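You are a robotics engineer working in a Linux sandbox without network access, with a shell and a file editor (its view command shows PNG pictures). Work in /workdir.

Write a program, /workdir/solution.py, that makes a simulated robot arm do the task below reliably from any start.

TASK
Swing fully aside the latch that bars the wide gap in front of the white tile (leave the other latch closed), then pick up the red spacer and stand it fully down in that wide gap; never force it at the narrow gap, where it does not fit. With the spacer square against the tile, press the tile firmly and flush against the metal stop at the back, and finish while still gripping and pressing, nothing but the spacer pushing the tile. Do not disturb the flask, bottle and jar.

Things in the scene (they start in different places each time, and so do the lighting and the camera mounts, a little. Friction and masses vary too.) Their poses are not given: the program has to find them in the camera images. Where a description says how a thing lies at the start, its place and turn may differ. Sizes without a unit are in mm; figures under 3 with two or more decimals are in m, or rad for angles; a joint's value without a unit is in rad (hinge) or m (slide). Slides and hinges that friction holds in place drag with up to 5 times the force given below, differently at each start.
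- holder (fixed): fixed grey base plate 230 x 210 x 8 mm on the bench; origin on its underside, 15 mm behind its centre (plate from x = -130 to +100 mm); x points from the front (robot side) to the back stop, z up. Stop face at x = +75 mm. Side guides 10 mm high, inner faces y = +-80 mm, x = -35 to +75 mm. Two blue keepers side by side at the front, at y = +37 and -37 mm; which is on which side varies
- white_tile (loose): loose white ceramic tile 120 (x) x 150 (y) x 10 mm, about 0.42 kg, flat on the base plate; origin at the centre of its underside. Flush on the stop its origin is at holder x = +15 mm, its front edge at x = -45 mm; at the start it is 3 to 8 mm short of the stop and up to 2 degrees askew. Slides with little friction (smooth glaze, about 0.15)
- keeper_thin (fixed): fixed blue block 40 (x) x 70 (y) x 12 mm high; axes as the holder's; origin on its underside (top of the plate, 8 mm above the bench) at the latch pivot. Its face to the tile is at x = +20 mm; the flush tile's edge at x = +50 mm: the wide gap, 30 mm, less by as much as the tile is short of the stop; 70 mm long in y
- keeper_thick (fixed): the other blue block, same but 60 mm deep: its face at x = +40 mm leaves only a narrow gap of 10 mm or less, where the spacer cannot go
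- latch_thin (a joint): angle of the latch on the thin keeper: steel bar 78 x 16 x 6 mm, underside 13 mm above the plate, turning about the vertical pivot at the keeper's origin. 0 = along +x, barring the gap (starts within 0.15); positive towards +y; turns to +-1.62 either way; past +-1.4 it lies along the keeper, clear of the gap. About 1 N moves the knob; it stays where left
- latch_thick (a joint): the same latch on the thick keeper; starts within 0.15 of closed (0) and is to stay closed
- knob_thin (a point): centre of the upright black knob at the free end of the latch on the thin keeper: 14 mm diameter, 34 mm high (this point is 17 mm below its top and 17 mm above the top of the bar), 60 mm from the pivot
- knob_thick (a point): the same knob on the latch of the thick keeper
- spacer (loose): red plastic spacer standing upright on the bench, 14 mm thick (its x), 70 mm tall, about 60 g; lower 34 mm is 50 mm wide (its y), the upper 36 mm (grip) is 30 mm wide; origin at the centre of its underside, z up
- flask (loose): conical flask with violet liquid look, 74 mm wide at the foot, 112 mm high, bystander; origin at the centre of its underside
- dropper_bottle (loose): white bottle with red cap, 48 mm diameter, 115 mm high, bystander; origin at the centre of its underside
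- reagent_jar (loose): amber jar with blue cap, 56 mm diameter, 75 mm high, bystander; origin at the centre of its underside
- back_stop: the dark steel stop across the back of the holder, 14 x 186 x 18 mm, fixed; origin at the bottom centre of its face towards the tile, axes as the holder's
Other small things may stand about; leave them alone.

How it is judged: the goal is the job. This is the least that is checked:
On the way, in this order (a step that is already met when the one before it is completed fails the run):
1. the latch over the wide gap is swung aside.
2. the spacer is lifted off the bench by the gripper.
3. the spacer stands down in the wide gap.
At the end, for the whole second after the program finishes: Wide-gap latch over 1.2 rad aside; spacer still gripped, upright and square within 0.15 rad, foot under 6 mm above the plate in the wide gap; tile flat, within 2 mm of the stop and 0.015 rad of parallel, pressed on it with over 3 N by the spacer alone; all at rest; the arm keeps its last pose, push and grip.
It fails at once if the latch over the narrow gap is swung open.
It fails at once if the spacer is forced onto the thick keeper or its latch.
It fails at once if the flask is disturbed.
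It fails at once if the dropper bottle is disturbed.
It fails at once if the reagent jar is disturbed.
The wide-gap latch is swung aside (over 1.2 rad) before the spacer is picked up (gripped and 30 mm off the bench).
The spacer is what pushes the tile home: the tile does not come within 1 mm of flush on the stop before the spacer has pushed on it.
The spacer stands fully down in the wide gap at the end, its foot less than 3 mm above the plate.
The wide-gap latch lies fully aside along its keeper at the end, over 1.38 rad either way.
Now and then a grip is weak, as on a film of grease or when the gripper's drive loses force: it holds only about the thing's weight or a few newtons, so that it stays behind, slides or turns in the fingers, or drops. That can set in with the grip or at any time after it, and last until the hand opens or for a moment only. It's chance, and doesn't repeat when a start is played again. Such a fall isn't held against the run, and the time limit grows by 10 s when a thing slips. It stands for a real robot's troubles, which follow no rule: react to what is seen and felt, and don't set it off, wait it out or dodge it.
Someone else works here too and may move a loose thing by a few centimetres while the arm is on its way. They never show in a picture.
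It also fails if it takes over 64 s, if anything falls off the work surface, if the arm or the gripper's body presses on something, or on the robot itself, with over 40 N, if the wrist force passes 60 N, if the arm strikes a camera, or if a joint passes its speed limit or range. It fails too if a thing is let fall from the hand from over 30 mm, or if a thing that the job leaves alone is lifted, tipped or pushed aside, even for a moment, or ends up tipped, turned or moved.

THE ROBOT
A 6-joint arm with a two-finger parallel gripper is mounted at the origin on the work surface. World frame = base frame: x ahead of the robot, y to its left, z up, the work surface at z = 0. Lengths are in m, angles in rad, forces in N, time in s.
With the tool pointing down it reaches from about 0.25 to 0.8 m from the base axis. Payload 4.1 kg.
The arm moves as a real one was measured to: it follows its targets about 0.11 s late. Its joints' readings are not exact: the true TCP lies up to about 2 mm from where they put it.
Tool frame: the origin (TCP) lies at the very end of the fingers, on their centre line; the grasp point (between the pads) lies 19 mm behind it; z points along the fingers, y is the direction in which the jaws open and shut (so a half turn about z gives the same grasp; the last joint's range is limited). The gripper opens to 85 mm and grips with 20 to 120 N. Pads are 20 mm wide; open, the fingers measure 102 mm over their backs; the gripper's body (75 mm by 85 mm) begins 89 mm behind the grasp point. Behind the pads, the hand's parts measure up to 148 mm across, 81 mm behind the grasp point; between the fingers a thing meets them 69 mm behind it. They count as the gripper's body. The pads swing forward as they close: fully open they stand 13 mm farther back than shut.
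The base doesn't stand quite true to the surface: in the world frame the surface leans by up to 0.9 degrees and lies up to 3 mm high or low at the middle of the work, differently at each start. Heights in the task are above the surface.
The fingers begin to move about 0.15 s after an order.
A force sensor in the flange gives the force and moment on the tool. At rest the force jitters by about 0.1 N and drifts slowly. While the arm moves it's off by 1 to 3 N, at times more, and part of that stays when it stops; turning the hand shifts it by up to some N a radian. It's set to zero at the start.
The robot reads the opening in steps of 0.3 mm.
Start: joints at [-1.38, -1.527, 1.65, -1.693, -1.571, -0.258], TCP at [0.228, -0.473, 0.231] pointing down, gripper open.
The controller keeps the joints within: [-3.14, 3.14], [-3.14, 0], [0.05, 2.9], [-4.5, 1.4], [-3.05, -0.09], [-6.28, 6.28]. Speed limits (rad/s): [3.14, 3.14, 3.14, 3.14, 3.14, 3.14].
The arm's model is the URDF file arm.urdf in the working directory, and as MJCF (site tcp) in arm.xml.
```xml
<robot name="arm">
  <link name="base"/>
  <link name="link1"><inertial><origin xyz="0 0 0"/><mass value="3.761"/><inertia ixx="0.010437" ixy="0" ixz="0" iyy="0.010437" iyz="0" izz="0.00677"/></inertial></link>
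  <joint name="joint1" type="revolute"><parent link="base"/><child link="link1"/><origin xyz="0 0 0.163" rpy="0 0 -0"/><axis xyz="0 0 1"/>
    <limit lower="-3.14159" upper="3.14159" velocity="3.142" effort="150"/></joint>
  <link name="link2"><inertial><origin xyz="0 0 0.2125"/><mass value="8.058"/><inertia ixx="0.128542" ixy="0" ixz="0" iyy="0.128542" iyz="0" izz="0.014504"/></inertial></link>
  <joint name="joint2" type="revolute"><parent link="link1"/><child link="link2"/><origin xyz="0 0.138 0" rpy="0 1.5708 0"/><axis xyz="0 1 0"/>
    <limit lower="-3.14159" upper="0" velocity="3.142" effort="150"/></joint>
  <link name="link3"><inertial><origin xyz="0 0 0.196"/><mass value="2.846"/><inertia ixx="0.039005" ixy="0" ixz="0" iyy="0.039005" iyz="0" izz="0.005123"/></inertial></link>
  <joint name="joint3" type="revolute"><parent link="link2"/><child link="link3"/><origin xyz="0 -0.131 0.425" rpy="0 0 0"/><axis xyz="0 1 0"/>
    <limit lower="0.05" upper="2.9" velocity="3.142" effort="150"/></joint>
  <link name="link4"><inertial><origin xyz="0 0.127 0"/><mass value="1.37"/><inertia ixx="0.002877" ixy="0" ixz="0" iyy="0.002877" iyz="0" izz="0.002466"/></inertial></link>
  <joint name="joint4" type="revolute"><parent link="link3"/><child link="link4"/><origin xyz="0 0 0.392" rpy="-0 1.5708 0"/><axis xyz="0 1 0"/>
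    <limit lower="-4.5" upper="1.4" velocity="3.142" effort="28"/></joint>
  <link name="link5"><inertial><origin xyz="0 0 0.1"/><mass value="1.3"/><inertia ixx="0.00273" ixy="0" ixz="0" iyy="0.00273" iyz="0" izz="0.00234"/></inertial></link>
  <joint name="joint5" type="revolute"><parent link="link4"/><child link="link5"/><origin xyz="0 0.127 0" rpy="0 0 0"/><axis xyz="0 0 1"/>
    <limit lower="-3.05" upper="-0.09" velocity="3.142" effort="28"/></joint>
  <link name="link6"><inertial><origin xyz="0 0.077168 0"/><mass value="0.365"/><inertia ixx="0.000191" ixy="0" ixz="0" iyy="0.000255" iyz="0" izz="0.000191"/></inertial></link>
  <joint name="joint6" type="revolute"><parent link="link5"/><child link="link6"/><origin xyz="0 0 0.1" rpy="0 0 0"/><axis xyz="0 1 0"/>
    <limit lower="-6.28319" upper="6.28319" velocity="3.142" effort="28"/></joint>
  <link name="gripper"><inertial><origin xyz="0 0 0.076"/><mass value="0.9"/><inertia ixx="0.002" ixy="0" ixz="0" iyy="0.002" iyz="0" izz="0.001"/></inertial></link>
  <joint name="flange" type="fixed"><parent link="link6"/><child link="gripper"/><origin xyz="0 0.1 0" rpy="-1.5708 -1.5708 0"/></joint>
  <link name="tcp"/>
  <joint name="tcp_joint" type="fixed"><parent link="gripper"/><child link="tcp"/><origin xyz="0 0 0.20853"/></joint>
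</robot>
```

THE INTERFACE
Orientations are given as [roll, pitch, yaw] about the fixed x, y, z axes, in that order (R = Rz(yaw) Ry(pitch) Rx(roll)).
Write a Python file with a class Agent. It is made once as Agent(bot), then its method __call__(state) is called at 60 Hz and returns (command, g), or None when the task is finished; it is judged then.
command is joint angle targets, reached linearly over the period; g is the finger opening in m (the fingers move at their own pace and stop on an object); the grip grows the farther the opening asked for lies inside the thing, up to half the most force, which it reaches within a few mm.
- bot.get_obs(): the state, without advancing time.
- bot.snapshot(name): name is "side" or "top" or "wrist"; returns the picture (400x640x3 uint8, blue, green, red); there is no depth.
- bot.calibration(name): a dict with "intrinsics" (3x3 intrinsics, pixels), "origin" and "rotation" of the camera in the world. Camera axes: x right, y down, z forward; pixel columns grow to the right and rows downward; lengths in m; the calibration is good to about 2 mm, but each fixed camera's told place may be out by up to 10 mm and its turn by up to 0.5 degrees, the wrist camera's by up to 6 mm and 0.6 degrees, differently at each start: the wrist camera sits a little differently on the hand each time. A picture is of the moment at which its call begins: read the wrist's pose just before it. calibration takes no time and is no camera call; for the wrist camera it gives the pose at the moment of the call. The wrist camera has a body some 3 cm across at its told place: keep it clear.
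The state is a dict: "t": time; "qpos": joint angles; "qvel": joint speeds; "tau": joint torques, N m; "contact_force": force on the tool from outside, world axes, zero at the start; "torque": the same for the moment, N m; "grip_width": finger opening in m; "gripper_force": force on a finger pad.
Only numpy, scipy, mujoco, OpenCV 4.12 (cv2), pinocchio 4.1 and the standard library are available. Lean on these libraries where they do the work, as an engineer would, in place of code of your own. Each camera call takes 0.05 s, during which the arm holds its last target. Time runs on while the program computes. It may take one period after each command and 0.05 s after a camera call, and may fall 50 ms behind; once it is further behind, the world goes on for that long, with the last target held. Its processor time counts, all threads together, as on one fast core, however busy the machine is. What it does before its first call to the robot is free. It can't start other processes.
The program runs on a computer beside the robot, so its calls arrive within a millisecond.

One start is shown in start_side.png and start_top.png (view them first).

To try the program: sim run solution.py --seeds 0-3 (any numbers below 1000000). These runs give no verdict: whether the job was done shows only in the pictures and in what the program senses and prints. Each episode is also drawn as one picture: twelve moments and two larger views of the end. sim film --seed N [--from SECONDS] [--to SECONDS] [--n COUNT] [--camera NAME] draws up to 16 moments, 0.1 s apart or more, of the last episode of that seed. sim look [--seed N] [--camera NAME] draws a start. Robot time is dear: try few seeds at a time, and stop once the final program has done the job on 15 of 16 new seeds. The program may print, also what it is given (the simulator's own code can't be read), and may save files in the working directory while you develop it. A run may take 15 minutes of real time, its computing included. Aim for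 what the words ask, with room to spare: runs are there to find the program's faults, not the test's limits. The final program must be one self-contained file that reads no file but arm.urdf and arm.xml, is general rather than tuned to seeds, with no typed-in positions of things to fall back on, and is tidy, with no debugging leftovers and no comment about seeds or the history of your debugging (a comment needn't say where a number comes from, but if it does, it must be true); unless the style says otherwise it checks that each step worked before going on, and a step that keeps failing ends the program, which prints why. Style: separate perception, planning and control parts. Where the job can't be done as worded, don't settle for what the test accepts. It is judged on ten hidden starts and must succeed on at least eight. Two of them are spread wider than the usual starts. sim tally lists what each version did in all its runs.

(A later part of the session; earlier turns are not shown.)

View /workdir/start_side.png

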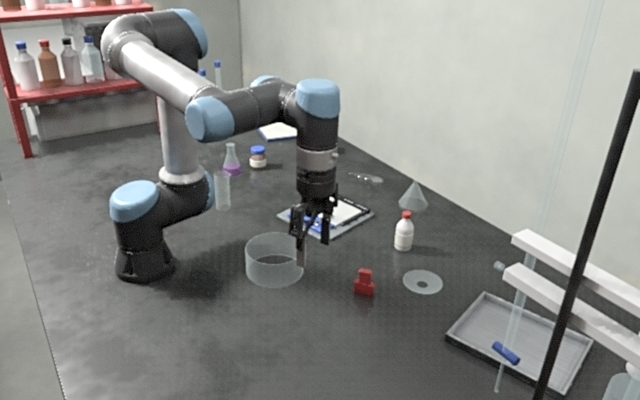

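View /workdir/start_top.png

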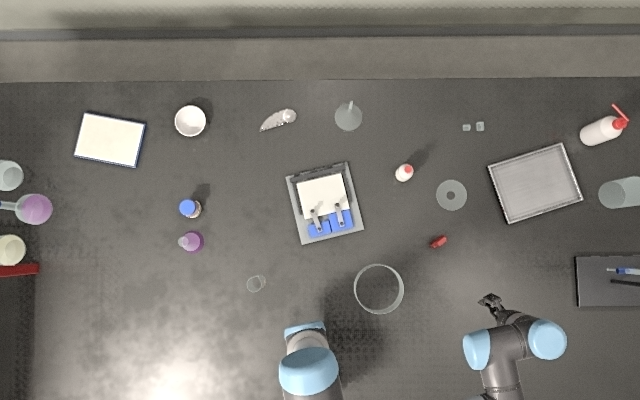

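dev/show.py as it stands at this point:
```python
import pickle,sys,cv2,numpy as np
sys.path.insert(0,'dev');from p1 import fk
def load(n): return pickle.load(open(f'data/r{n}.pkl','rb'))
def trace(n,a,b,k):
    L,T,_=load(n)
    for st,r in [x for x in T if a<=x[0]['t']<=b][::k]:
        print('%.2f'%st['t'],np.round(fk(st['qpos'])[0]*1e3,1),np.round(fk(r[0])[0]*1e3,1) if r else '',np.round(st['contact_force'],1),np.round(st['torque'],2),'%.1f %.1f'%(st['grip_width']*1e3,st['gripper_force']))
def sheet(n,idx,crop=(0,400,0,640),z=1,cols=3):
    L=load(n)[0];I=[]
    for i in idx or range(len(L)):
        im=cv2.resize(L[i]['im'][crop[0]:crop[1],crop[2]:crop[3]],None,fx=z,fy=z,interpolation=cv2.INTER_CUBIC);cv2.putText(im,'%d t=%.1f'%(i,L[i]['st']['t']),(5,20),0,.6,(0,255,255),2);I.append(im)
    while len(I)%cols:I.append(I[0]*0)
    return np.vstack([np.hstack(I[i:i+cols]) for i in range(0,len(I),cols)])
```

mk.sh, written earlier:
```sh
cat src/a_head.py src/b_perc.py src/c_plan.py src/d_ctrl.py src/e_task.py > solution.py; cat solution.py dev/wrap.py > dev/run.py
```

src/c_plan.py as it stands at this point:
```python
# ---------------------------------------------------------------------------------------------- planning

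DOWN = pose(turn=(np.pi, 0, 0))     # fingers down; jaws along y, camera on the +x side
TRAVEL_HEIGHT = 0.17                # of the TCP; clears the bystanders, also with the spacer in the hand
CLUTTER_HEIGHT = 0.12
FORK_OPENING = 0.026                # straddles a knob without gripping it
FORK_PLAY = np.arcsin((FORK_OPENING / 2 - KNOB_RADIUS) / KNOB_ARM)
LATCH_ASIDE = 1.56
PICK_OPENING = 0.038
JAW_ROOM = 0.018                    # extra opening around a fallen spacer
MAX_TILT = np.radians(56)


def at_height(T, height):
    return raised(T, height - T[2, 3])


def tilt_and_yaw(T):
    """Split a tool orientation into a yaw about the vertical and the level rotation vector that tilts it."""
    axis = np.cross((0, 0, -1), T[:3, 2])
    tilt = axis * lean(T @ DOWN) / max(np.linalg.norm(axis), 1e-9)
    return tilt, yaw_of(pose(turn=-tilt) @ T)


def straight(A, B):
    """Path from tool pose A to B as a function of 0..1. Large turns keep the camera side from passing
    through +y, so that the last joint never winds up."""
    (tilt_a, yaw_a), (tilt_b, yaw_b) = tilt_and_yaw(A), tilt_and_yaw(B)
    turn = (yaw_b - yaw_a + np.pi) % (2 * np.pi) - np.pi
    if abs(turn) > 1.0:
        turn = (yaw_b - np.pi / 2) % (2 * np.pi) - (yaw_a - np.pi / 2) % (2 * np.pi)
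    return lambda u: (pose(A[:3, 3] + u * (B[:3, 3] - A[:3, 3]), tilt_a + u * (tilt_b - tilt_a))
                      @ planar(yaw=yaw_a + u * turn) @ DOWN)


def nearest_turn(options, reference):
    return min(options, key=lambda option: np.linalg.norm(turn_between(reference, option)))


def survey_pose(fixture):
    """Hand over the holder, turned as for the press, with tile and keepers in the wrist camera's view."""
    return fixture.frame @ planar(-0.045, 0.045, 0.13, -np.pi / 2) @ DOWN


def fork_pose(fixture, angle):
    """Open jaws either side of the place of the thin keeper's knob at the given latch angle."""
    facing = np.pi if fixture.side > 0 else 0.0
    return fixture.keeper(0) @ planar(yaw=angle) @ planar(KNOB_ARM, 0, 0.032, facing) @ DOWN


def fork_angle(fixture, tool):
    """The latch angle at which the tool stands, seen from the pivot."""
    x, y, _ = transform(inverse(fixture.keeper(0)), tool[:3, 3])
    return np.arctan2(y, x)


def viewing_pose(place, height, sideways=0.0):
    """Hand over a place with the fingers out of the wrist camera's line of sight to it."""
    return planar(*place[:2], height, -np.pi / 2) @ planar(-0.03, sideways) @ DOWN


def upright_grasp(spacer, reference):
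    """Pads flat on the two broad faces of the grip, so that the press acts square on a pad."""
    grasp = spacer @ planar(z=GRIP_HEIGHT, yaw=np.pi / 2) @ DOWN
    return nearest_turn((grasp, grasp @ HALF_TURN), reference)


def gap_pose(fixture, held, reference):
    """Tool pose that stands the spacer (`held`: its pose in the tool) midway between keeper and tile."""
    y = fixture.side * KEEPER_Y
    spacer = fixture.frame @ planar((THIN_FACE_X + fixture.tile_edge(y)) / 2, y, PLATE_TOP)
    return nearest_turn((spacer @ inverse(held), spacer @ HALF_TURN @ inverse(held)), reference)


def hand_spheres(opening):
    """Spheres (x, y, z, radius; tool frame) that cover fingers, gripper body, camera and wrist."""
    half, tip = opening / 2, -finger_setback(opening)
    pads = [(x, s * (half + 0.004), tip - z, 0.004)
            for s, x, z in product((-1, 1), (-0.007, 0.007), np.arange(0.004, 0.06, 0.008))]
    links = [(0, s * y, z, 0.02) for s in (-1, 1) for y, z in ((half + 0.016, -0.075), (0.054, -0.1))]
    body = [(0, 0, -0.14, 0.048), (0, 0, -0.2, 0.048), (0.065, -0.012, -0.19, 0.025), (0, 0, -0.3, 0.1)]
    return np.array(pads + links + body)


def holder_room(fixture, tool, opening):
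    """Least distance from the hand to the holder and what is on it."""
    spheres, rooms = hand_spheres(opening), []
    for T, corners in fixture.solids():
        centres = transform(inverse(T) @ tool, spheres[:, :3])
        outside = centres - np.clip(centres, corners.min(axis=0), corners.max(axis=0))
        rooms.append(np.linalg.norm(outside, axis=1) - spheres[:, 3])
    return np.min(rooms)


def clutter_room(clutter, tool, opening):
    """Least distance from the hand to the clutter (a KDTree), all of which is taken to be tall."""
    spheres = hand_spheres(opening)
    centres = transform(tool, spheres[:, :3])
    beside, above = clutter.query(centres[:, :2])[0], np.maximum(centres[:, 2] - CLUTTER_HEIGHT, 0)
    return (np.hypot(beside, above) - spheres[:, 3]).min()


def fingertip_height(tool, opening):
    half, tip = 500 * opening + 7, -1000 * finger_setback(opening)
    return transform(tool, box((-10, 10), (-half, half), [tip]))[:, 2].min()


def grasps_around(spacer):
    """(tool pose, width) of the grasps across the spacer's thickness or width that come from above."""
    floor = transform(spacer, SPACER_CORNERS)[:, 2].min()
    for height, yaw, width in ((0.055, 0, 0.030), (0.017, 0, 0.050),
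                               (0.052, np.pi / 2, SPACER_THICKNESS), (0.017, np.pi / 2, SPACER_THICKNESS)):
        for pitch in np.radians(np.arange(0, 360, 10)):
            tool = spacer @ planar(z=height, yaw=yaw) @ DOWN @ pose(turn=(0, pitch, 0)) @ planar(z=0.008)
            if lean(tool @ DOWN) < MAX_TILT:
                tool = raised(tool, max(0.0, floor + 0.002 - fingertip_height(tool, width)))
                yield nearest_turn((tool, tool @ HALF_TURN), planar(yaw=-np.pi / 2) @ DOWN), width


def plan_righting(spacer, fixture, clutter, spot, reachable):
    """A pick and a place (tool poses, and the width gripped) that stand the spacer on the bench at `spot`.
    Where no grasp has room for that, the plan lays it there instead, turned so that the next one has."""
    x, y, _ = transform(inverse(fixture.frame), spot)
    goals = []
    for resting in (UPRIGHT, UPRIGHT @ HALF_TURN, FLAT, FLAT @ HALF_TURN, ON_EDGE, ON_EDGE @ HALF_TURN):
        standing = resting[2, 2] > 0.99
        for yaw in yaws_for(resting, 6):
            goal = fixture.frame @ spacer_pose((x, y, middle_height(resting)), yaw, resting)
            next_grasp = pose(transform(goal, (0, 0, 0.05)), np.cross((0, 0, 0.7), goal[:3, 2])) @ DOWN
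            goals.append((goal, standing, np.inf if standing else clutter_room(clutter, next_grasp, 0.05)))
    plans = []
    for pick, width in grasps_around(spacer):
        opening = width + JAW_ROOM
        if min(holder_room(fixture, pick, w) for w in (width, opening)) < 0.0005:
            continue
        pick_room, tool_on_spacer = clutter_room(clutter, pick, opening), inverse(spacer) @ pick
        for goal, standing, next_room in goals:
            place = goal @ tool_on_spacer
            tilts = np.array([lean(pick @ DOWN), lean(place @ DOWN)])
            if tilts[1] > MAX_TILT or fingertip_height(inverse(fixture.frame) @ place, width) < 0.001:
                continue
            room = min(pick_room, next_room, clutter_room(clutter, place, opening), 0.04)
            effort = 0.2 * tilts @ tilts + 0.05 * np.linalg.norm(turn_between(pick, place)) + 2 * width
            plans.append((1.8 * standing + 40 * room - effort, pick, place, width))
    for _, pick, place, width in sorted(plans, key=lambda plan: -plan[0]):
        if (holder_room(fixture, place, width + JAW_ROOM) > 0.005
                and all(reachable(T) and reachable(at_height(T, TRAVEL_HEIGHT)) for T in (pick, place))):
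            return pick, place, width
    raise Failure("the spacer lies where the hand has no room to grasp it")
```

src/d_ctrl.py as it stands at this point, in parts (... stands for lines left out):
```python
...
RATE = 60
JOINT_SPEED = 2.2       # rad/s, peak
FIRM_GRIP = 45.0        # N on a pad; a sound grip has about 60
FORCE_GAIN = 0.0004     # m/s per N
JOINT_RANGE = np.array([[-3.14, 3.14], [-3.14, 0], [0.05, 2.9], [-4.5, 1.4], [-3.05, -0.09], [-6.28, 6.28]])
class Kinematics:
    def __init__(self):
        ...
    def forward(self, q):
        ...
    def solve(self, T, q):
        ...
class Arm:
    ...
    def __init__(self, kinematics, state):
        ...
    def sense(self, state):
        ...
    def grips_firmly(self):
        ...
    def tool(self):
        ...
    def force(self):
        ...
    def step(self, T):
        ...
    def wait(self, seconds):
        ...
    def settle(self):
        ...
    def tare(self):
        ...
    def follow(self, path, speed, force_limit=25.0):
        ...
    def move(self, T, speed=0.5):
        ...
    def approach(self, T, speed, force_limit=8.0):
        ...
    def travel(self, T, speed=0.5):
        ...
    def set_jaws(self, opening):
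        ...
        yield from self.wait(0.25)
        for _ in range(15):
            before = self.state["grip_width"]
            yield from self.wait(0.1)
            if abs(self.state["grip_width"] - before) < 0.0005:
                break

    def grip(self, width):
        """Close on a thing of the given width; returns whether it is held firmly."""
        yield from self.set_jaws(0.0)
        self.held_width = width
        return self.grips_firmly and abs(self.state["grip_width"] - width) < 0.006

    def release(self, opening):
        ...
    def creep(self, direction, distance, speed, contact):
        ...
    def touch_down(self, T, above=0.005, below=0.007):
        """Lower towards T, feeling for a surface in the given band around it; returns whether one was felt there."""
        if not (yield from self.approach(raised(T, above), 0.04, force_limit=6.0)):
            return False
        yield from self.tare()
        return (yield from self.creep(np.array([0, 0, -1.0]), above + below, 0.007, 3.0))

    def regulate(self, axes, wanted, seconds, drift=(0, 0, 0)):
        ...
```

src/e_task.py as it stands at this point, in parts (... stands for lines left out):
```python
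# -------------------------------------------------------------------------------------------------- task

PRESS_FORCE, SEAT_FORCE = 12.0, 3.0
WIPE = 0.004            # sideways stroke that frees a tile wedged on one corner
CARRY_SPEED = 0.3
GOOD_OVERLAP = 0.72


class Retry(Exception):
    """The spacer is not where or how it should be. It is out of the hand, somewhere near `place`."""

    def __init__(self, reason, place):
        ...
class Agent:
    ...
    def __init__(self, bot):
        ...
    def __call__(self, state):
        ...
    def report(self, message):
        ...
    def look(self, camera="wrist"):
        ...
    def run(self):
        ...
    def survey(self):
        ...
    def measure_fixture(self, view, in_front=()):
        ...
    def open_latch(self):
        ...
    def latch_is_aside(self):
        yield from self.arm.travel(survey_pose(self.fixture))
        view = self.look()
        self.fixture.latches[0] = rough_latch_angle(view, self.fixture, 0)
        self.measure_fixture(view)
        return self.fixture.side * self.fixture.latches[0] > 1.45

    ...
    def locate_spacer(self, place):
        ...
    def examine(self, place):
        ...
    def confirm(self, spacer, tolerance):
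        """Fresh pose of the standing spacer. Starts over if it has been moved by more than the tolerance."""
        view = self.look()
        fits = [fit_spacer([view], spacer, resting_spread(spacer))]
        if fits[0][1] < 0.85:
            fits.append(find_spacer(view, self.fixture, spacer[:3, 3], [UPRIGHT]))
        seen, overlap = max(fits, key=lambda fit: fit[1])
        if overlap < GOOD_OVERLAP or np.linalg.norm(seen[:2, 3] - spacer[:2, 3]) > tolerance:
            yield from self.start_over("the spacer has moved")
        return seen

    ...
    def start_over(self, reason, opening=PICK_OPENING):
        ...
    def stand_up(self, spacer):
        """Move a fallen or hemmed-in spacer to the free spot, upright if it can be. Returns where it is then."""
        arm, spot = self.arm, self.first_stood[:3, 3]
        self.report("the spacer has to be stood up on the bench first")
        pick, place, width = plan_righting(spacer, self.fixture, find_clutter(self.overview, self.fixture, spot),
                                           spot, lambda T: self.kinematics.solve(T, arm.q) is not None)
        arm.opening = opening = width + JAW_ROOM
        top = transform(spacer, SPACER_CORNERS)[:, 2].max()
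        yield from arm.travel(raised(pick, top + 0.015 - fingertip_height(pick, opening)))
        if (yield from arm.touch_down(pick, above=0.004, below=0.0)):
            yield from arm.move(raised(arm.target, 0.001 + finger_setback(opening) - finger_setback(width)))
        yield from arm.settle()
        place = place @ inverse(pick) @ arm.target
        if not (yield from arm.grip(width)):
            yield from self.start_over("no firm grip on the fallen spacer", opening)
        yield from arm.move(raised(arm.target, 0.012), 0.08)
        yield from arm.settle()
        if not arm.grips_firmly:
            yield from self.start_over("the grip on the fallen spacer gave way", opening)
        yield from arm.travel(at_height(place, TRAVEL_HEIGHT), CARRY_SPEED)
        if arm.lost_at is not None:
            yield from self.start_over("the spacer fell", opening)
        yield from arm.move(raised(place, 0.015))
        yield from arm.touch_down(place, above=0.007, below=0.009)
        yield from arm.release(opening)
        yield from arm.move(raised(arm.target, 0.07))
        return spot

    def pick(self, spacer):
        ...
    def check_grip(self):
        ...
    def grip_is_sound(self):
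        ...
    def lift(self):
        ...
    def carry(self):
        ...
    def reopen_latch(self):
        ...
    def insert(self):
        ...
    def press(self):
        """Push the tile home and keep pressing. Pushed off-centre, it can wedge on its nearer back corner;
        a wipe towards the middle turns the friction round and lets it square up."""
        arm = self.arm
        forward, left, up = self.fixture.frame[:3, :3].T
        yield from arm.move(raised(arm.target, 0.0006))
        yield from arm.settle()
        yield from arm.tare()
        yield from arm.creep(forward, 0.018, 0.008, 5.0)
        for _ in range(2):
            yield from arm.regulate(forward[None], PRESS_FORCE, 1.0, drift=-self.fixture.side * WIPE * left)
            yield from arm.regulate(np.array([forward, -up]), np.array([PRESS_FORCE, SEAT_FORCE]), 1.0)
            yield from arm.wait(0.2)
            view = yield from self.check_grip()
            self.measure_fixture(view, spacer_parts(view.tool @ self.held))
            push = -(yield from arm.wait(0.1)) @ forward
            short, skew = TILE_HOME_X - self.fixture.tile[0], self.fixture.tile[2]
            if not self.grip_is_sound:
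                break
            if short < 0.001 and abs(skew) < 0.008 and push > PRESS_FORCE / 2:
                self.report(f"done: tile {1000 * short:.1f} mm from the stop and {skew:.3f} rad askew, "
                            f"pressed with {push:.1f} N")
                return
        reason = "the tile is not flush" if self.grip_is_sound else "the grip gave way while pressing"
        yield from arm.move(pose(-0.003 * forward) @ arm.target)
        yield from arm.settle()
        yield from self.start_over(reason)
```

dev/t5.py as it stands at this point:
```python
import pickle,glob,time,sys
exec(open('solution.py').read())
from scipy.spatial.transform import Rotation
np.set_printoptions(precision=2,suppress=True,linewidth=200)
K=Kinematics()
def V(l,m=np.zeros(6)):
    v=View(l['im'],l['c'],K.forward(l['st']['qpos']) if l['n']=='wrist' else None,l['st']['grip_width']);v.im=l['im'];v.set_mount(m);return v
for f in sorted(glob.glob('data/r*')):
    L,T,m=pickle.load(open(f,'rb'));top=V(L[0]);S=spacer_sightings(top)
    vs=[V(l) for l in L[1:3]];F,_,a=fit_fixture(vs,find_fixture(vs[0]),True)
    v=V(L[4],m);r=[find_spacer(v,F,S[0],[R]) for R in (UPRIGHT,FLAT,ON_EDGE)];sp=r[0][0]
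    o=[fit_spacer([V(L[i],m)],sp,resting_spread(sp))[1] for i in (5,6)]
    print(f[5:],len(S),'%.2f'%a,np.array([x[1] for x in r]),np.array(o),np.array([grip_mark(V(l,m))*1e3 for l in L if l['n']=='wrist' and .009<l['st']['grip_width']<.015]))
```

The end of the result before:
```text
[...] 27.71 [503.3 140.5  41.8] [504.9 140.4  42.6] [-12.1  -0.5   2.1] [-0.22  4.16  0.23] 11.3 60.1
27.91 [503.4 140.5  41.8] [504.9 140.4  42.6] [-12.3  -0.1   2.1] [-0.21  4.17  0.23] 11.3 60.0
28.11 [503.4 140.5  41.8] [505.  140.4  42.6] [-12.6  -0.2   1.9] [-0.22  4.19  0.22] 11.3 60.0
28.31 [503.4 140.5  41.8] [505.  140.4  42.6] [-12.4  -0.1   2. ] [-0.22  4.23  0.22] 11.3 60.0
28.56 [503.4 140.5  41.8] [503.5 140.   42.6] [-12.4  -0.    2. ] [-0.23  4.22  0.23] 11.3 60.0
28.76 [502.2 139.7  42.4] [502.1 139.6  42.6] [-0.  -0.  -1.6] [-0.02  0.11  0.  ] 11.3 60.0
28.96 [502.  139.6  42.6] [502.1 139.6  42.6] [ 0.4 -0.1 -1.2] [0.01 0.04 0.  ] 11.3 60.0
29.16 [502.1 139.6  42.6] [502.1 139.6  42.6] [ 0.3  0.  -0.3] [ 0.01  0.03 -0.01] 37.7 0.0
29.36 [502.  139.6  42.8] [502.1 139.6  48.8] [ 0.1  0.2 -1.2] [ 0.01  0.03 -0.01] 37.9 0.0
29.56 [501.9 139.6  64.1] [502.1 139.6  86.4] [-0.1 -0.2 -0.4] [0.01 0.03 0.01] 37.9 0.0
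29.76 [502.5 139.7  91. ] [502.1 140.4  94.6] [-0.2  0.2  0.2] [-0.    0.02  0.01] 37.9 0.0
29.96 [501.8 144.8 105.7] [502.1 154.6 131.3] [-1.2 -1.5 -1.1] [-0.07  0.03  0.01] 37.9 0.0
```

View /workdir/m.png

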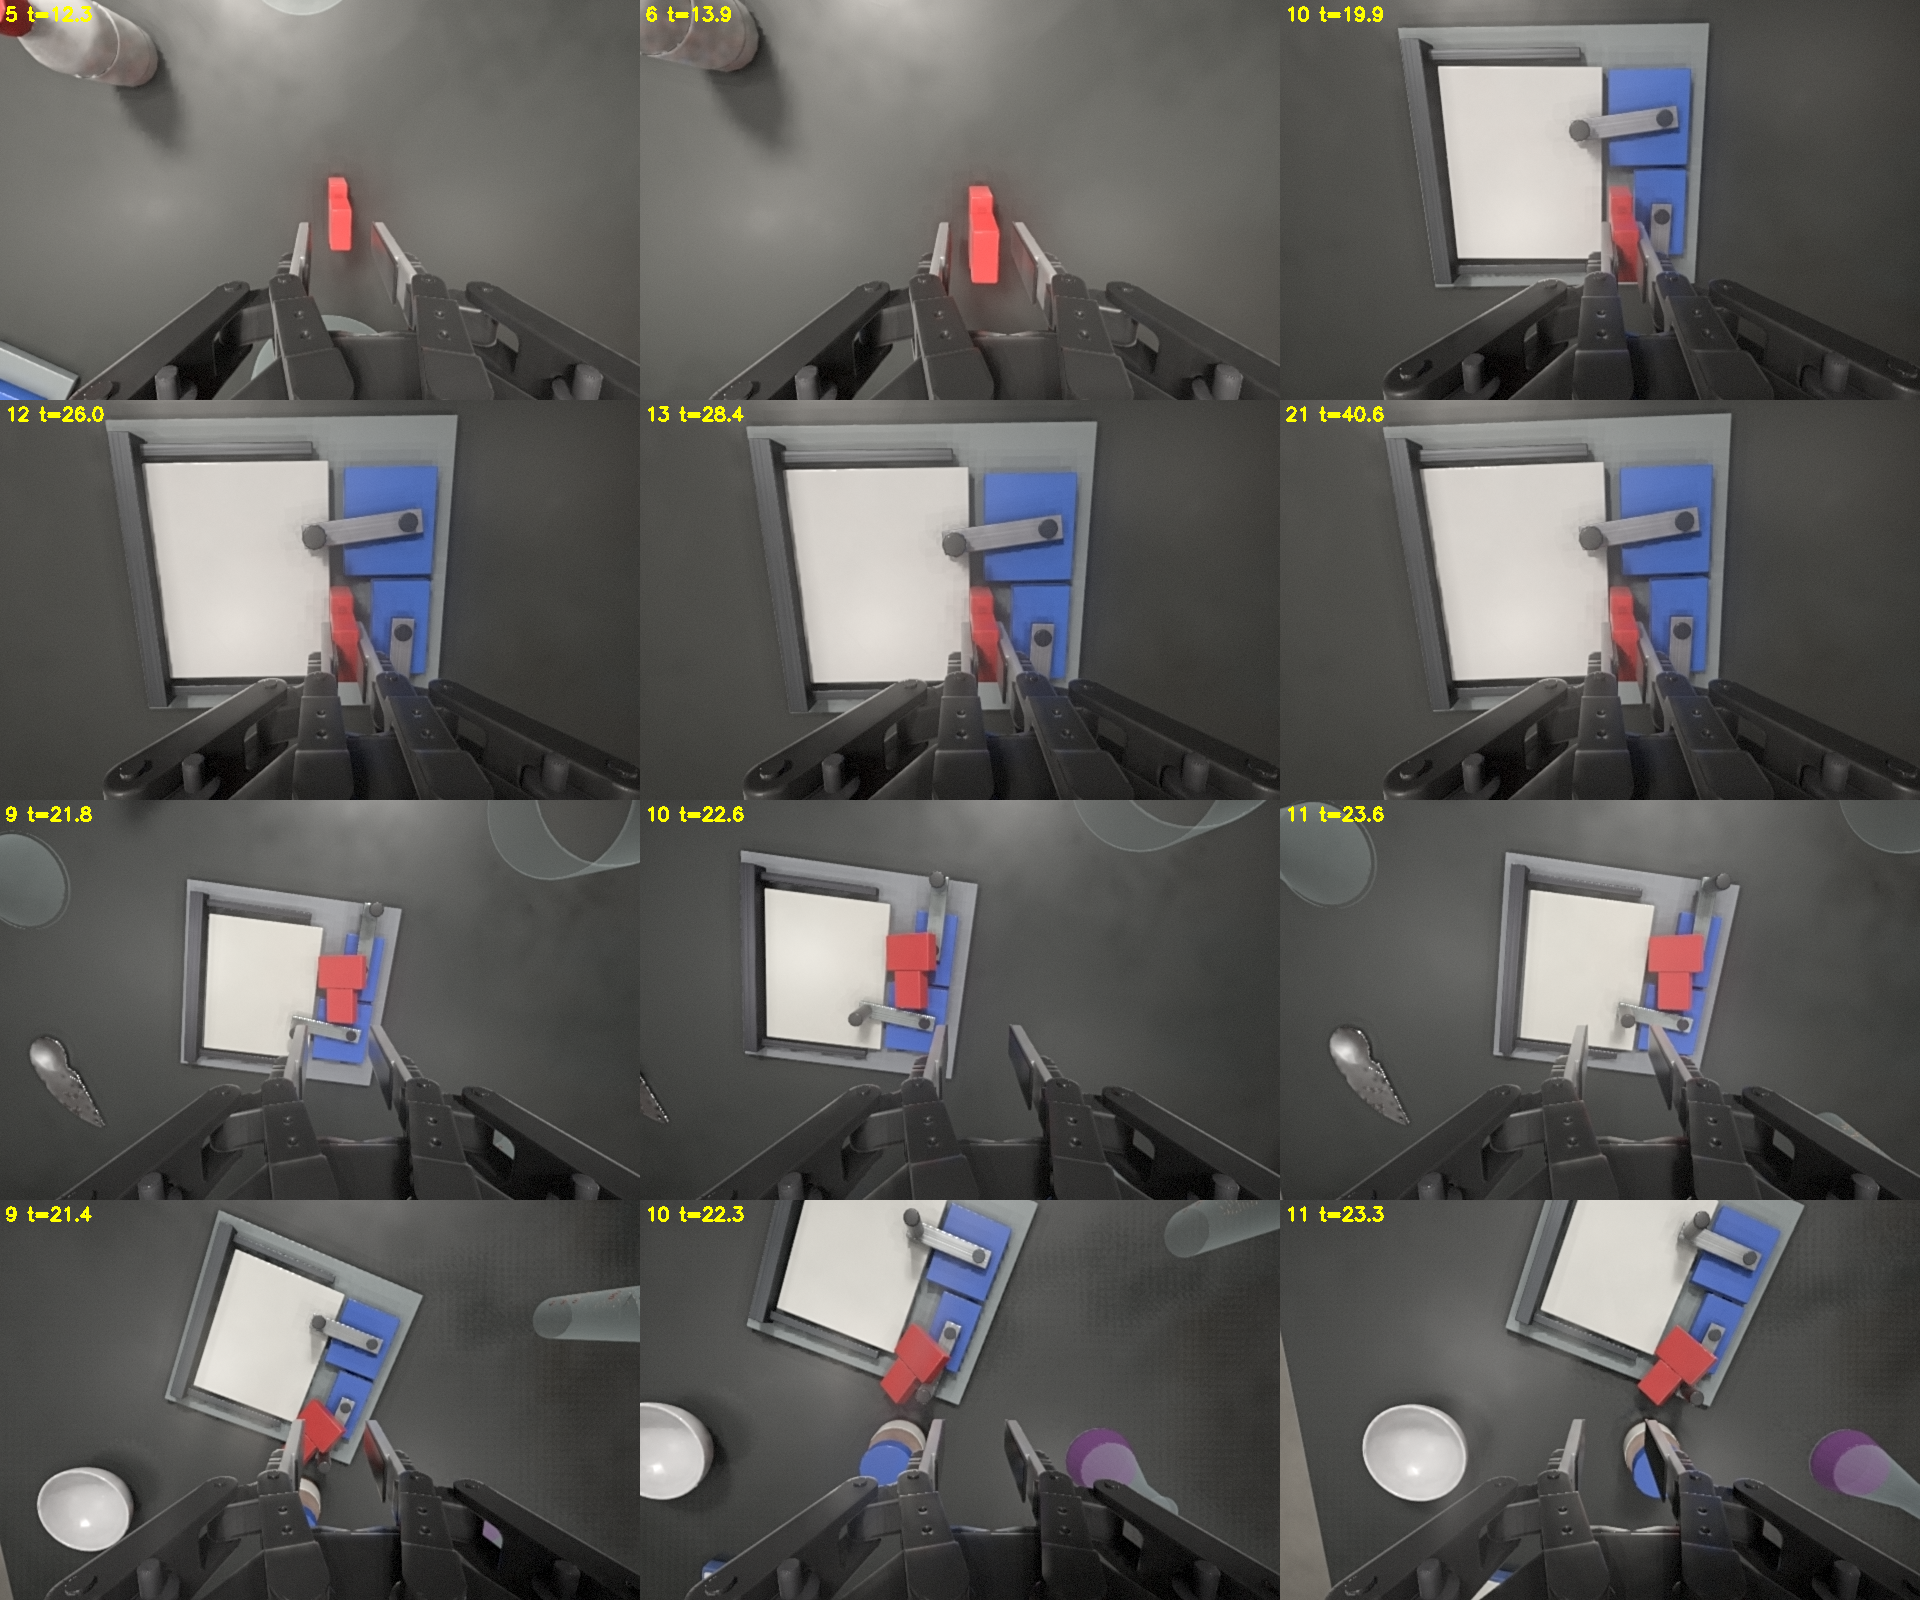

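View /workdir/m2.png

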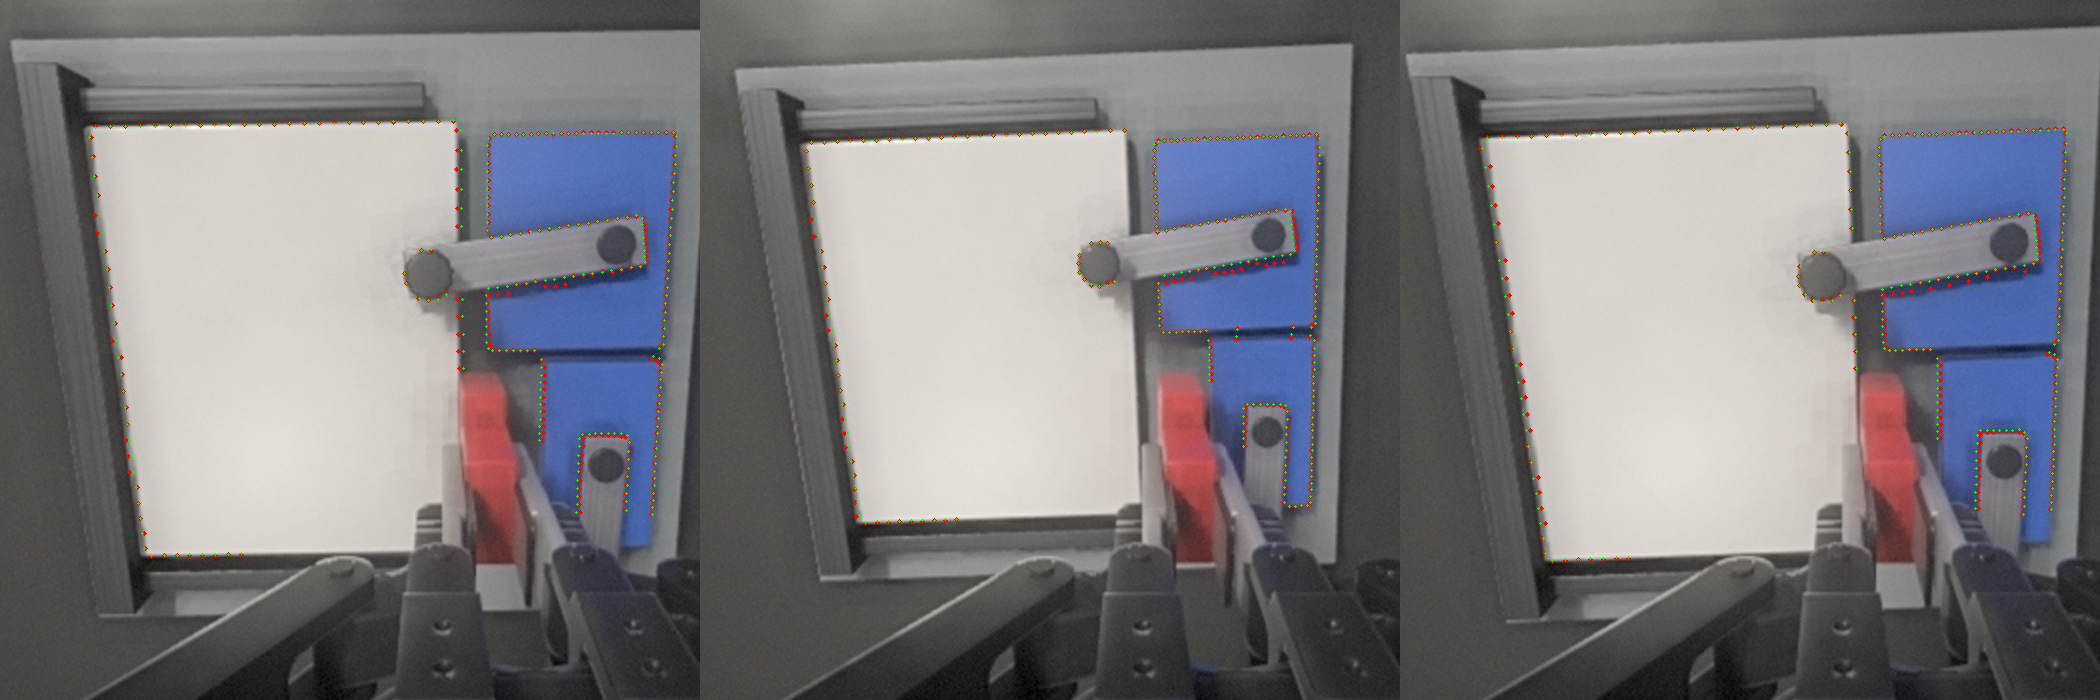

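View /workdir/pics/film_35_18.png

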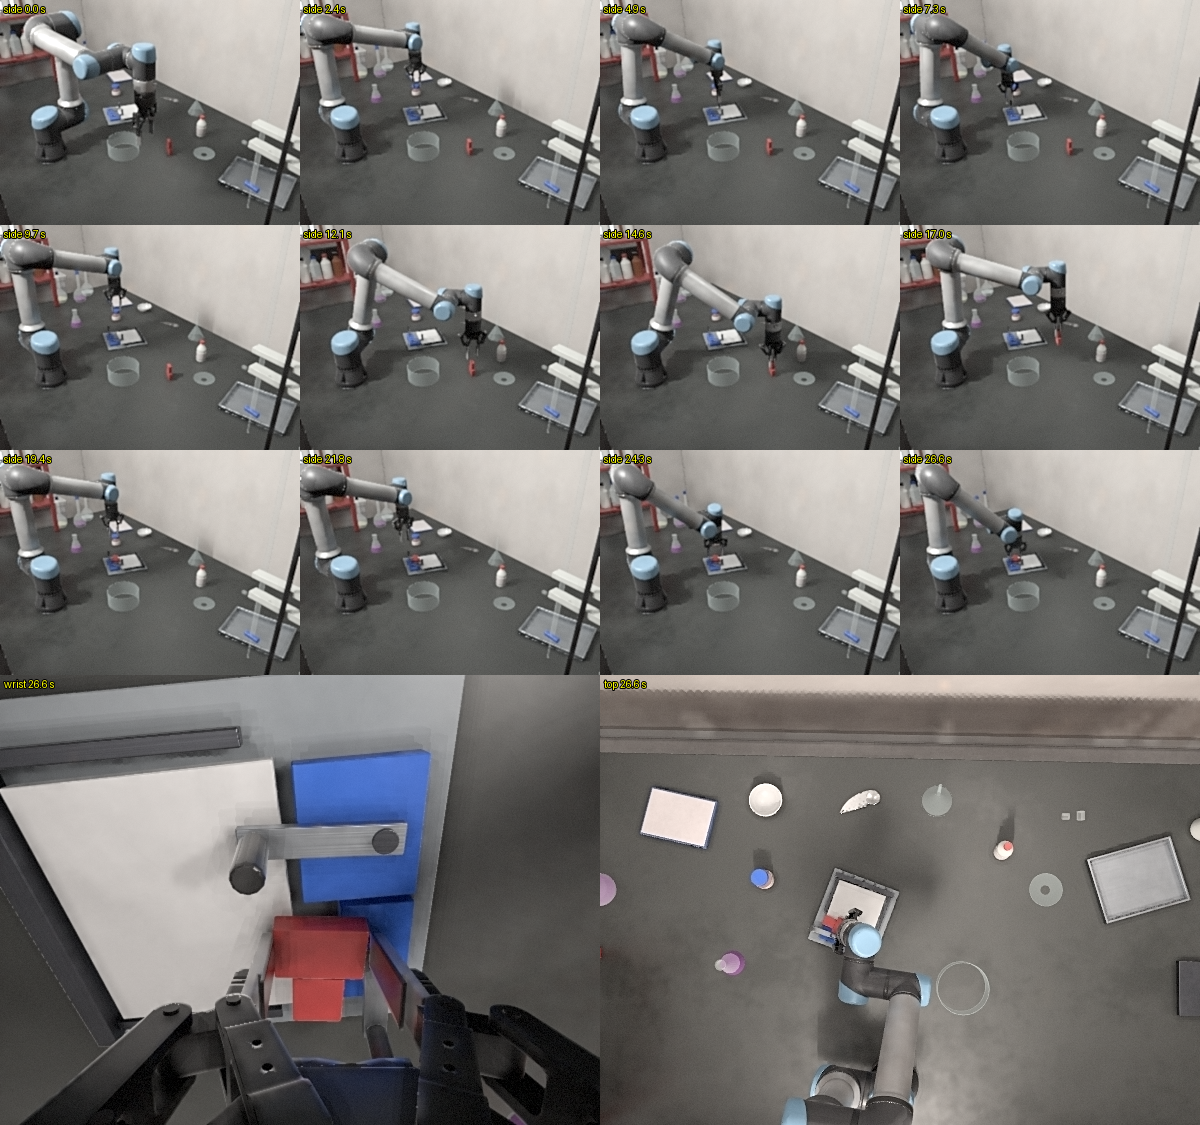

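```bash
cd /workdir; python - <<'E'
def sub(s,a,b):
    assert a in s,a
    return s.replace(a,b)
s=open('src/c_plan.py').read()
s=sub(s,"JAW_ROOM = 0.018 ","JAW_ROOM = 0.014 ")
a=s.index("def grasps_around");b=s.index("def plan_righting")
s=s[:a]+'''def grasps_around(spacer, fixture):
    """(tool pose, width, shallowness) of the grasps across the spacer's width or thickness that come from above.
    Each reaches as deep as the holder leaves room for."""
    floor = transform(spacer, SPACER_CORNERS)[:, 2].min()
    sites = [(height, 0, 0.030) for height in (0.052, 0.060)] + [(height, 0, 0.050) for height in (0.010, 0.022)]
    sites += [(height, np.pi / 2, SPACER_THICKNESS) for height in (0.017, 0.052)]
    for (height, yaw, width), pitch in product(sites, np.radians(np.arange(0, 360, 10))):
        tool = spacer @ planar(z=height, yaw=yaw) @ DOWN @ pose(turn=(0, pitch, 0)) @ planar(z=0.008)
        if lean(tool @ DOWN) > MAX_TILT:
            continue
        tool = nearest_turn((tool, tool @ HALF_TURN), planar(yaw=-np.pi / 2) @ DOWN)
        lift = max(0.0, floor + 0.002 - fingertip_height(tool, width))
        for shallowness in (0.0, 0.003, 0.006, 0.009):
            grasp = raised(tool, max(lift, shallowness))
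            if all(holder_room(fixture, grasp, width + extra) > 0.001 for extra in (-0.003, JAW_ROOM / 2, JAW_ROOM)):
                yield grasp, width, max(shallowness - lift, 0.0)
                break


'''+s[b:]
s=sub(s,"for pick, width in grasps_around(spacer):","for pick, width, shallowness in grasps_around(spacer, fixture):")
s=sub(s,'''        if min(holder_room(fixture, pick, w) for w in (width, opening)) < 0.0005:
            continue
''','')
s=sub(s,'''            effort = 0.2 * tilts @ tilts + 0.05 * np.linalg.norm(turn_between(pick, place)) + 2 * width
            plans.append((1.8 * standing + 40 * room - effort,''','''            effort = 0.2 * tilts @ tilts + 0.05 * np.linalg.norm(turn_between(pick, place))
            plans.append((1.8 * standing + 40 * room - effort - 5 * width - 60 * shallowness,''')
open('src/c_plan.py','w').write(s)

s=open('src/d_ctrl.py').read()
s=sub(s,'''    def grip(self, width):''','''    def close_gently(self, width):
        """Close slowly on a thing of the given width while the arm gives way to what the fingers meet.
        Returns False if they jam."""
        yield from self.tare()
        while self.opening > width - 0.004:
            self.opening -= 0.018 / RATE
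            excess = self.force - np.clip(self.force, -2.0, 2.0)
            if np.linalg.norm(excess) > 20.0:
                return False
            yield from self.step(pose(FORCE_GAIN * excess / RATE) @ self.target)
        return True

    def grip(self, width):''')
s=sub(s,'''        if not (yield from self.approach(raised(T, above), 0.04, force_limit=6.0)):''','''        if not (yield from self.approach(raised(T, above), 0.055, force_limit=6.0)):''')
open('src/d_ctrl.py','w').write(s)

s=open('src/e_task.py').read()
s=sub(s,"CARRY_SPEED = 0.3","CARRY_SPEED = 0.4")
s=sub(s,"GOOD_OVERLAP = 0.72","GOOD_OVERLAP = 0.68")
s=sub(s,'''            yield from arm.move(raised(arm.target, 0.001 + finger_setback(opening) - finger_setback(width)))
        yield from arm.settle()
        place = place @ inverse(pick) @ arm.target
        if not (yield from arm.grip(width)):
            yield from self.start_over("no firm grip on the fallen spacer", opening)
''','''            yield from arm.move(raised(arm.target, 0.002))
        if not ((yield from arm.close_gently(width)) and (yield from arm.grip(width))):
            yield from self.start_over("no firm grip on the fallen spacer", opening)
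        place = place @ inverse(pick) @ arm.target
''')
s=sub(s,"at_height(place, TRAVEL_HEIGHT), CARRY_SPEED)","at_height(place, TRAVEL_HEIGHT))")
s=sub(s,'''        view = self.look()
        spacer = fit_spacer([view], spacer, [0.002, 0.001, 0.001, 0.002, 0.002, 0.002])[0]
        self.held, self.mark, self.slipped = inverse(view.tool) @ spacer, grip_mark(view), False
''','''        view = self.look()
        squared = view.tool @ inverse(upright_grasp(spacer, view.tool)) @ spacer     # the pads square and centre it
        spacer = fit_spacer([view], squared, [0.001, 0.002, 0.001, 0.001, 0.001, 0.001])[0]
        self.held, self.mark, self.slipped = inverse(view.tool) @ spacer, grip_mark(view), False
''')
s=sub(s,'''            yield from arm.regulate(forward[None], PRESS_FORCE, 1.0, drift=-self.fixture.side * WIPE * left)
            yield from arm.regulate(np.array([forward, -up]), np.array([PRESS_FORCE, SEAT_FORCE]), 1.0)
''','''            for wipe in (WIPE, 0.0):
                yield from arm.regulate(np.array([forward, -up]), np.array([PRESS_FORCE, SEAT_FORCE]), 1.0,
                                        drift=-self.fixture.side * wipe * left)
''')
s=sub(s,"short < 0.001 and abs(skew) < 0.008","short < 0.0018 and abs(skew) < 0.009")
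s=sub(s,"if fits[0][1] < 0.85:","if fits[0][1] < 0.8:")
open('src/e_task.py','w').write(s)
E
sh mk.sh; cat > dev/t8.py <<'E'
exec(open('dev/t5.py').read().split("for f in sorted")[0])
sys.path.insert(0,'dev');from show import *
ims=[]
for n in ('03755',92327,71491,71739,83489):
    L,T,m=load(n);top=V(L[0]);S=spacer_sightings(top)
    vs=[V(l) for l in L[1:3]];F,_,a=fit_fixture(vs,find_fixture(vs[0]),True);F.latches[0]=1.55*F.side
    i=next(i for i,l in enumerate(L) if l['n']=='wrist' and abs(K.forward(l['st']['qpos'])[2,3]-.1425)<.004 and i>5)
    vs=[V(L[j],m) for j in (i,i+1)];sp,o=find_fallen_spacer(vs,(vs[0].tool[:3,3]+vs[1].tool[:3,3])/2*[1,1,.1])
    t=time.time();C=find_clutter(top,F,S[0])
    try: r=plan_righting(sp,F,C,S[0],lambda T:True);print(n,o,sp[2,:3],r[0][:3,3],r[0][:3,2],r[1][:3,3],r[1][:3,2],r[2],time.time()-t,clutter_room(C,r[0],.05),clutter_room(C,r[1],.05),len(list(grasps_around(sp,F))))
    except Failure as e: print(n,e)
    im=top.im.copy()
    for p in top.project(np.c_[C.data,np.full(len(C.data),.02)]).astype(int): cv2.circle(im,tuple(p),0,(0,255,0))
    ims.append(im)
cv2.imwrite('m.png',np.vstack([np.hstack(ims[:2]),np.hstack(ims[2:4])]))
E
python dev/t8.py
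```

View /workdir/m.png

```text
03755 0.9292960344297572 [-0.8464  0.5215  0.1078] [0.5056 0.0137 0.0371] [-0.5245  0.0921 -0.8464] [ 0.3772 -0.4369  0.0064] [ 0.003   0.0038 -1.    ] 0.03 0.11496829986572266 0.12669953318846738 0.051076529284551225 5
92327 the spacer lies where the hand has no room to grasp it
71491 0.930421686746988 [-0.9977  0.0672  0.0038] [0.6163 0.0187 0.0263] [-0.2639 -0.5852 -0.7667] [ 0.501  -0.3392  0.0451] [ 0.7436  0.1812 -0.6436] 0.03 0.21500229835510254 0.08308645272420398 0.04975212548219829 39
71739 0.9657832941965784 [-0.9954  0.089  -0.0352] [0.3727 0.1425 0.008 ] [-0.5512 -0.3857 -0.7399] [ 0.479  -0.4027  0.0549] [ 0.5533  0.5373 -0.6365] 0.03 0.19003796577453613 0.014837435396699995 0.03315810685641607 43
83489 0.7128011336797355 [-0.0178  0.9657 -0.2591] [0.6076 0.153  0.0182] [ 0.0213 -0.2588 -0.9657] [ 0.4409 -0.4009  0.0132] [ 0.0107  0.0098 -0.9999] 0.014 0.10503911972045898 0.08955732453463054 0.04216661140153152 24
```

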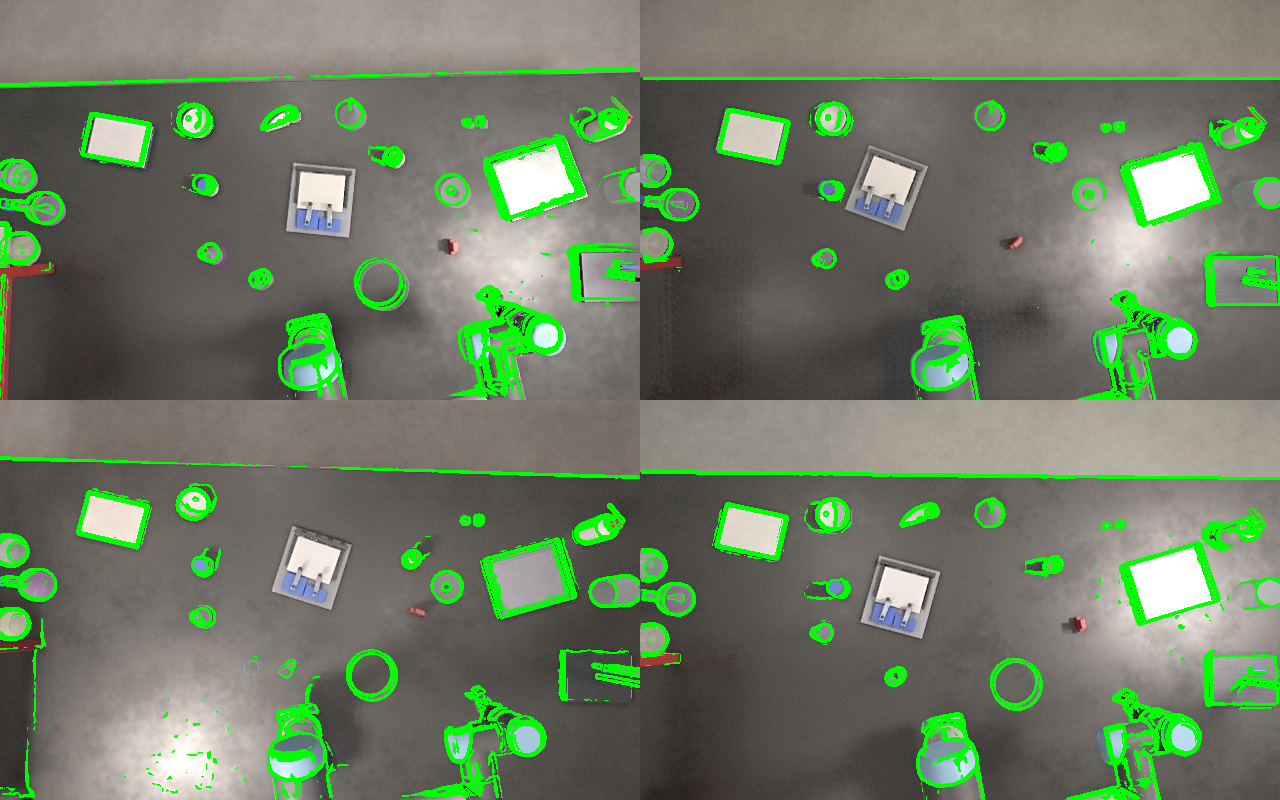

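```bash
cd /workdir; sed -i 's/np.arange(0, 360, 10)/np.arange(0, 360, 6)/' src/c_plan.py; sh mk.sh; cat dev/run.py dev/drop.py > dev/rund.py; sim run dev/rund.py --seeds 16-18 | grep -v "^    log.*t=6"; cat dev/run.py - > dev/runl.py <<'E'
LATCH_ASIDE=1.2
_lia=_A.latch_is_aside
def lia(s):
    global LATCH_ASIDE
    r=yield from _lia(s)
    if LATCH_ASIDE<1.3: LATCH_ASIDE=1.56;return True
    return r
_A.latch_is_aside=lia
E
sim run dev/runl.py --seeds 21
```

```text
seed 16: stopped at 64.00 s: out of time (64.0 s, 1.11 s of it while the program computed)
  peaks (forces smoothed over 0.04 s; joint_speed as a share of its limit): {'wrist_N': 17.3, 'joint_speed': 0.69}; upsets: ['spacer was moved 20 mm at 0.7 s']
  printed:
     10.1 s  latch aside at -1.57 rad
             find_spacer [ 0.4291 -0.4265  0.    ] up=[ 0.0032 -0.0031  1.    ] 0.90
    inject drop 19.1 [ 0.5115 -0.0674  0.17  ]
     20.6 s  the spacer fell; trying again
             find_spacer [0.5443 0.07   0.0272] up=[-1.      0.0033 -0.0035] 0.75
             find_fallen_spacer [ 0.5514 -0.006   0.0436] up=[-0.2757 -0.9611  0.0153] 0.91
     23.0 s  the spacer has to be stood up on the bench first
             plan_righting (array([0.5435, 0.0103, 0.0362]), array([-0.298 ,  0.0246, -0.9542]), array([ 0.4341, -0.4387,  0.0169]), array([-0.0368,  0.1004, -0.9943]), 0.014)
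     28.6 s  no firm grip on the fallen spacer; trying again
             find_spacer [0.5596 0.0016 0.0269] up=[-1.     -0.0045  0.0018] 0.69
             find_fallen_spacer [ 0.5497 -0.0068  0.0448] up=[-0.361  -0.9319  0.0353] 0.88
     31.6 s  the spacer has to be stood up on the bench first
             plan_righting (array([0.5418, 0.0088, 0.0379]), array([-0.3545, -0.0768, -0.9319]), array([ 0.4344, -0.4395,  0.0169]), array([ 0.003 ,  0.0038, -1.    ]), 0.014)
     37.1 s  no firm grip on the fallen spacer; trying again
             find_spacer [ 0.5387 -0.0069  0.0448] up=[-0.0037  1.      0.0028] 0.89
             find_fallen_spacer [ 0.5391 -0.0094  0.0458] up=[-0.0018  0.9998  0.0208] 0.82
     40.1 s  the spacer has to be stood up on the bench first
             plan_righting (array([0.526 , 0.0349, 0.0414]), array([ 0.2079, -0.6988, -0.6844]), array([ 0.4343, -0.4274,  0.046 ]), array([ 0.6655, -0.086 , -0.7415]), 0.014)
             find_spacer [ 0.4291 -0.4257  0.    ] up=[ 0.0036 -0.0025  1.    ] 0.91
seed 17: stopped at 74.00 s: out of time (74.0 s, 1.82 s of it while the program computed)
  peaks (forces smoothed over 0.04 s; joint_speed as a share of its limit): {'wrist_N': 10.57, 'joint_speed': 0.69}
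  printed:
      8.8 s  latch aside at 1.50 rad
             find_spacer [ 0.4754 -0.416  -0.0036] up=[ 0.0076 -0.0127  0.9999] 0.96
    inject drop 17.3917 [ 0.5614 -0.0714  0.17  ]
     18.9 s  the spacer fell; trying again
             find_spacer [0.5778 0.0294 0.0268] up=[-0.9999  0.0089  0.0116] 0.97
             find_fallen_spacer [0.578  0.0295 0.0254] up=[-0.973   0.0335  0.2285] 0.93
     21.3 s  the spacer has to be stood up on the bench first
             plan_righting (array([0.6233, 0.0329, 0.0312]), array([-0.6531, -0.0268, -0.7568]), array([ 0.4795, -0.417 ,  0.042 ]), array([ 0.5921, -0.0635, -0.8034]), 0.03)
             find_spacer [ 0.4842 -0.4174  0.0038] up=[-0.9999  0.0101  0.0104] 0.96
             find_fallen_spacer [ 0.4847 -0.4166  0.0098] up=[-0.9938  0.0134 -0.1107] 0.93
     39.2 s  the spacer has to be stood up on the bench first
             plan_righting (array([ 0.4945, -0.417 ,  0.0007]), array([-0.0054,  0.0137, -0.9999]), array([ 0.4875, -0.3998, -0.0043]), array([-0.0522, -0.0737, -0.9959]), 0.05)
             find_spacer [ 0.4948 -0.392   0.0041] up=[-0.9999  0.0029 -0.0143] 0.97
             find_fallen_spacer [ 0.4944 -0.3918  0.0021] up=[-0.9815 -0.0925  0.1675] 0.94
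     52.8 s  the spacer has to be stood up on the bench first
             plan_righting (array([ 0.4668, -0.4289,  0.0045]), array([ 0.314 ,  0.5395, -0.7813]), array([ 0.477 , -0.4213,  0.0424]), array([ 0.2697, -0.6085, -0.7463]), 0.03)
             find_spacer [ 0.4741 -0.4141 -0.0035] up=[ 0.0033 -0.0141  0.9999] 0.95
    log data/r83489.pkl t=71.1 [-14.5 -14.5 -14.5 -14.5]
    log data/r83489.pkl t=72.9 [-14.5 -14.5 -14.5 -14.5]
seed 18: ran (58.42 s, 0.65 s of it while the program computed)
  peaks (forces smoothed over 0.04 s; joint_speed as a share of its limit): {'wrist_N': 11.89, 'joint_speed': 0.69}; upsets: ['spacer was moved 35 mm at 10.8 s']
  printed:
      9.0 s  latch aside at 1.53 rad
             find_spacer [ 0.497  -0.314   0.0016] up=[0.0142 0.0072 0.9999] 0.95
     17.3 s  the grip gave way on lifting; trying again
             find_spacer [ 0.4954 -0.3141  0.0015] up=[-0.0134 -0.0072  0.9999] 0.89
    inject drop 24.15 [0.4707 0.0596 0.17  ]
     25.9 s  the spacer fell; trying again
             find_spacer [0.568  0.3046 0.0031] up=[0.0148 0.006  0.9999] 0.00
             find_fallen_spacer [0.5896 0.381  0.0117] up=[-0.9997  0.022  -0.0083] 0.88
     28.6 s  the spacer has to be stood up on the bench first
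             plan_righting (array([0.5757, 0.3294, 0.0139]), array([ 0.2263,  0.7818, -0.5809]), array([ 0.4972, -0.3117,  0.0551]), array([-0.1881, -0.5519, -0.8124]), 0.03)
             find_spacer [ 0.4972 -0.313   0.0015] up=[ 0.0074 -0.0145  0.9999] 0.93
     52.9 s  spacer down in the wide gap
     57.1 s  done: tile -0.2 mm from the stop and 0.001 rad askew, pressed with 11.6 N
    log data/r99361.pkl t=57.1 [-14.75 -14.75 -15.25 -15.25 -15.25 -15.25 -15.25 -15.   -14.75 -14.75]
seed 16 drawn, picture: /workdir/pics/film_38_16.png
seed 17 drawn, picture: /workdir/pics/film_38_17.png
seed 18 drawn, picture: /workdir/pics/film_38_18.png
3 run
seed 21: ran (50.18 s, 0.07 s of it while the program computed)
  peaks (forces smoothed over 0.04 s; joint_speed as a share of its limit): {'wrist_N': 12.27, 'joint_speed': 0.68}
  printed:
      8.7 s  latch aside at 1.20 rad
             find_spacer [ 0.3258 -0.3295  0.0032] up=[-0.0002  0.0044  1.    ] 0.95
     31.9 s  latch aside at 1.55 rad
     31.9 s  the latch was no longer aside; trying again
             find_spacer [ 0.3253 -0.3296  0.0031] up=[-0.0001  0.0045  1.    ] 0.95
     44.5 s  spacer down in the wide gap
     48.9 s  done: tile 0.0 mm from the stop and 0.001 rad askew, pressed with 11.8 N
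    log data/r74117.pkl t=48.9 [-15.75 -15.75 -15.75 -15.75 -15.75 -15.75 -15.75 -15.25 -15.   -15.  ]
seed 21 drawn, picture: /workdir/pics/film_39_21.png
1 run
```

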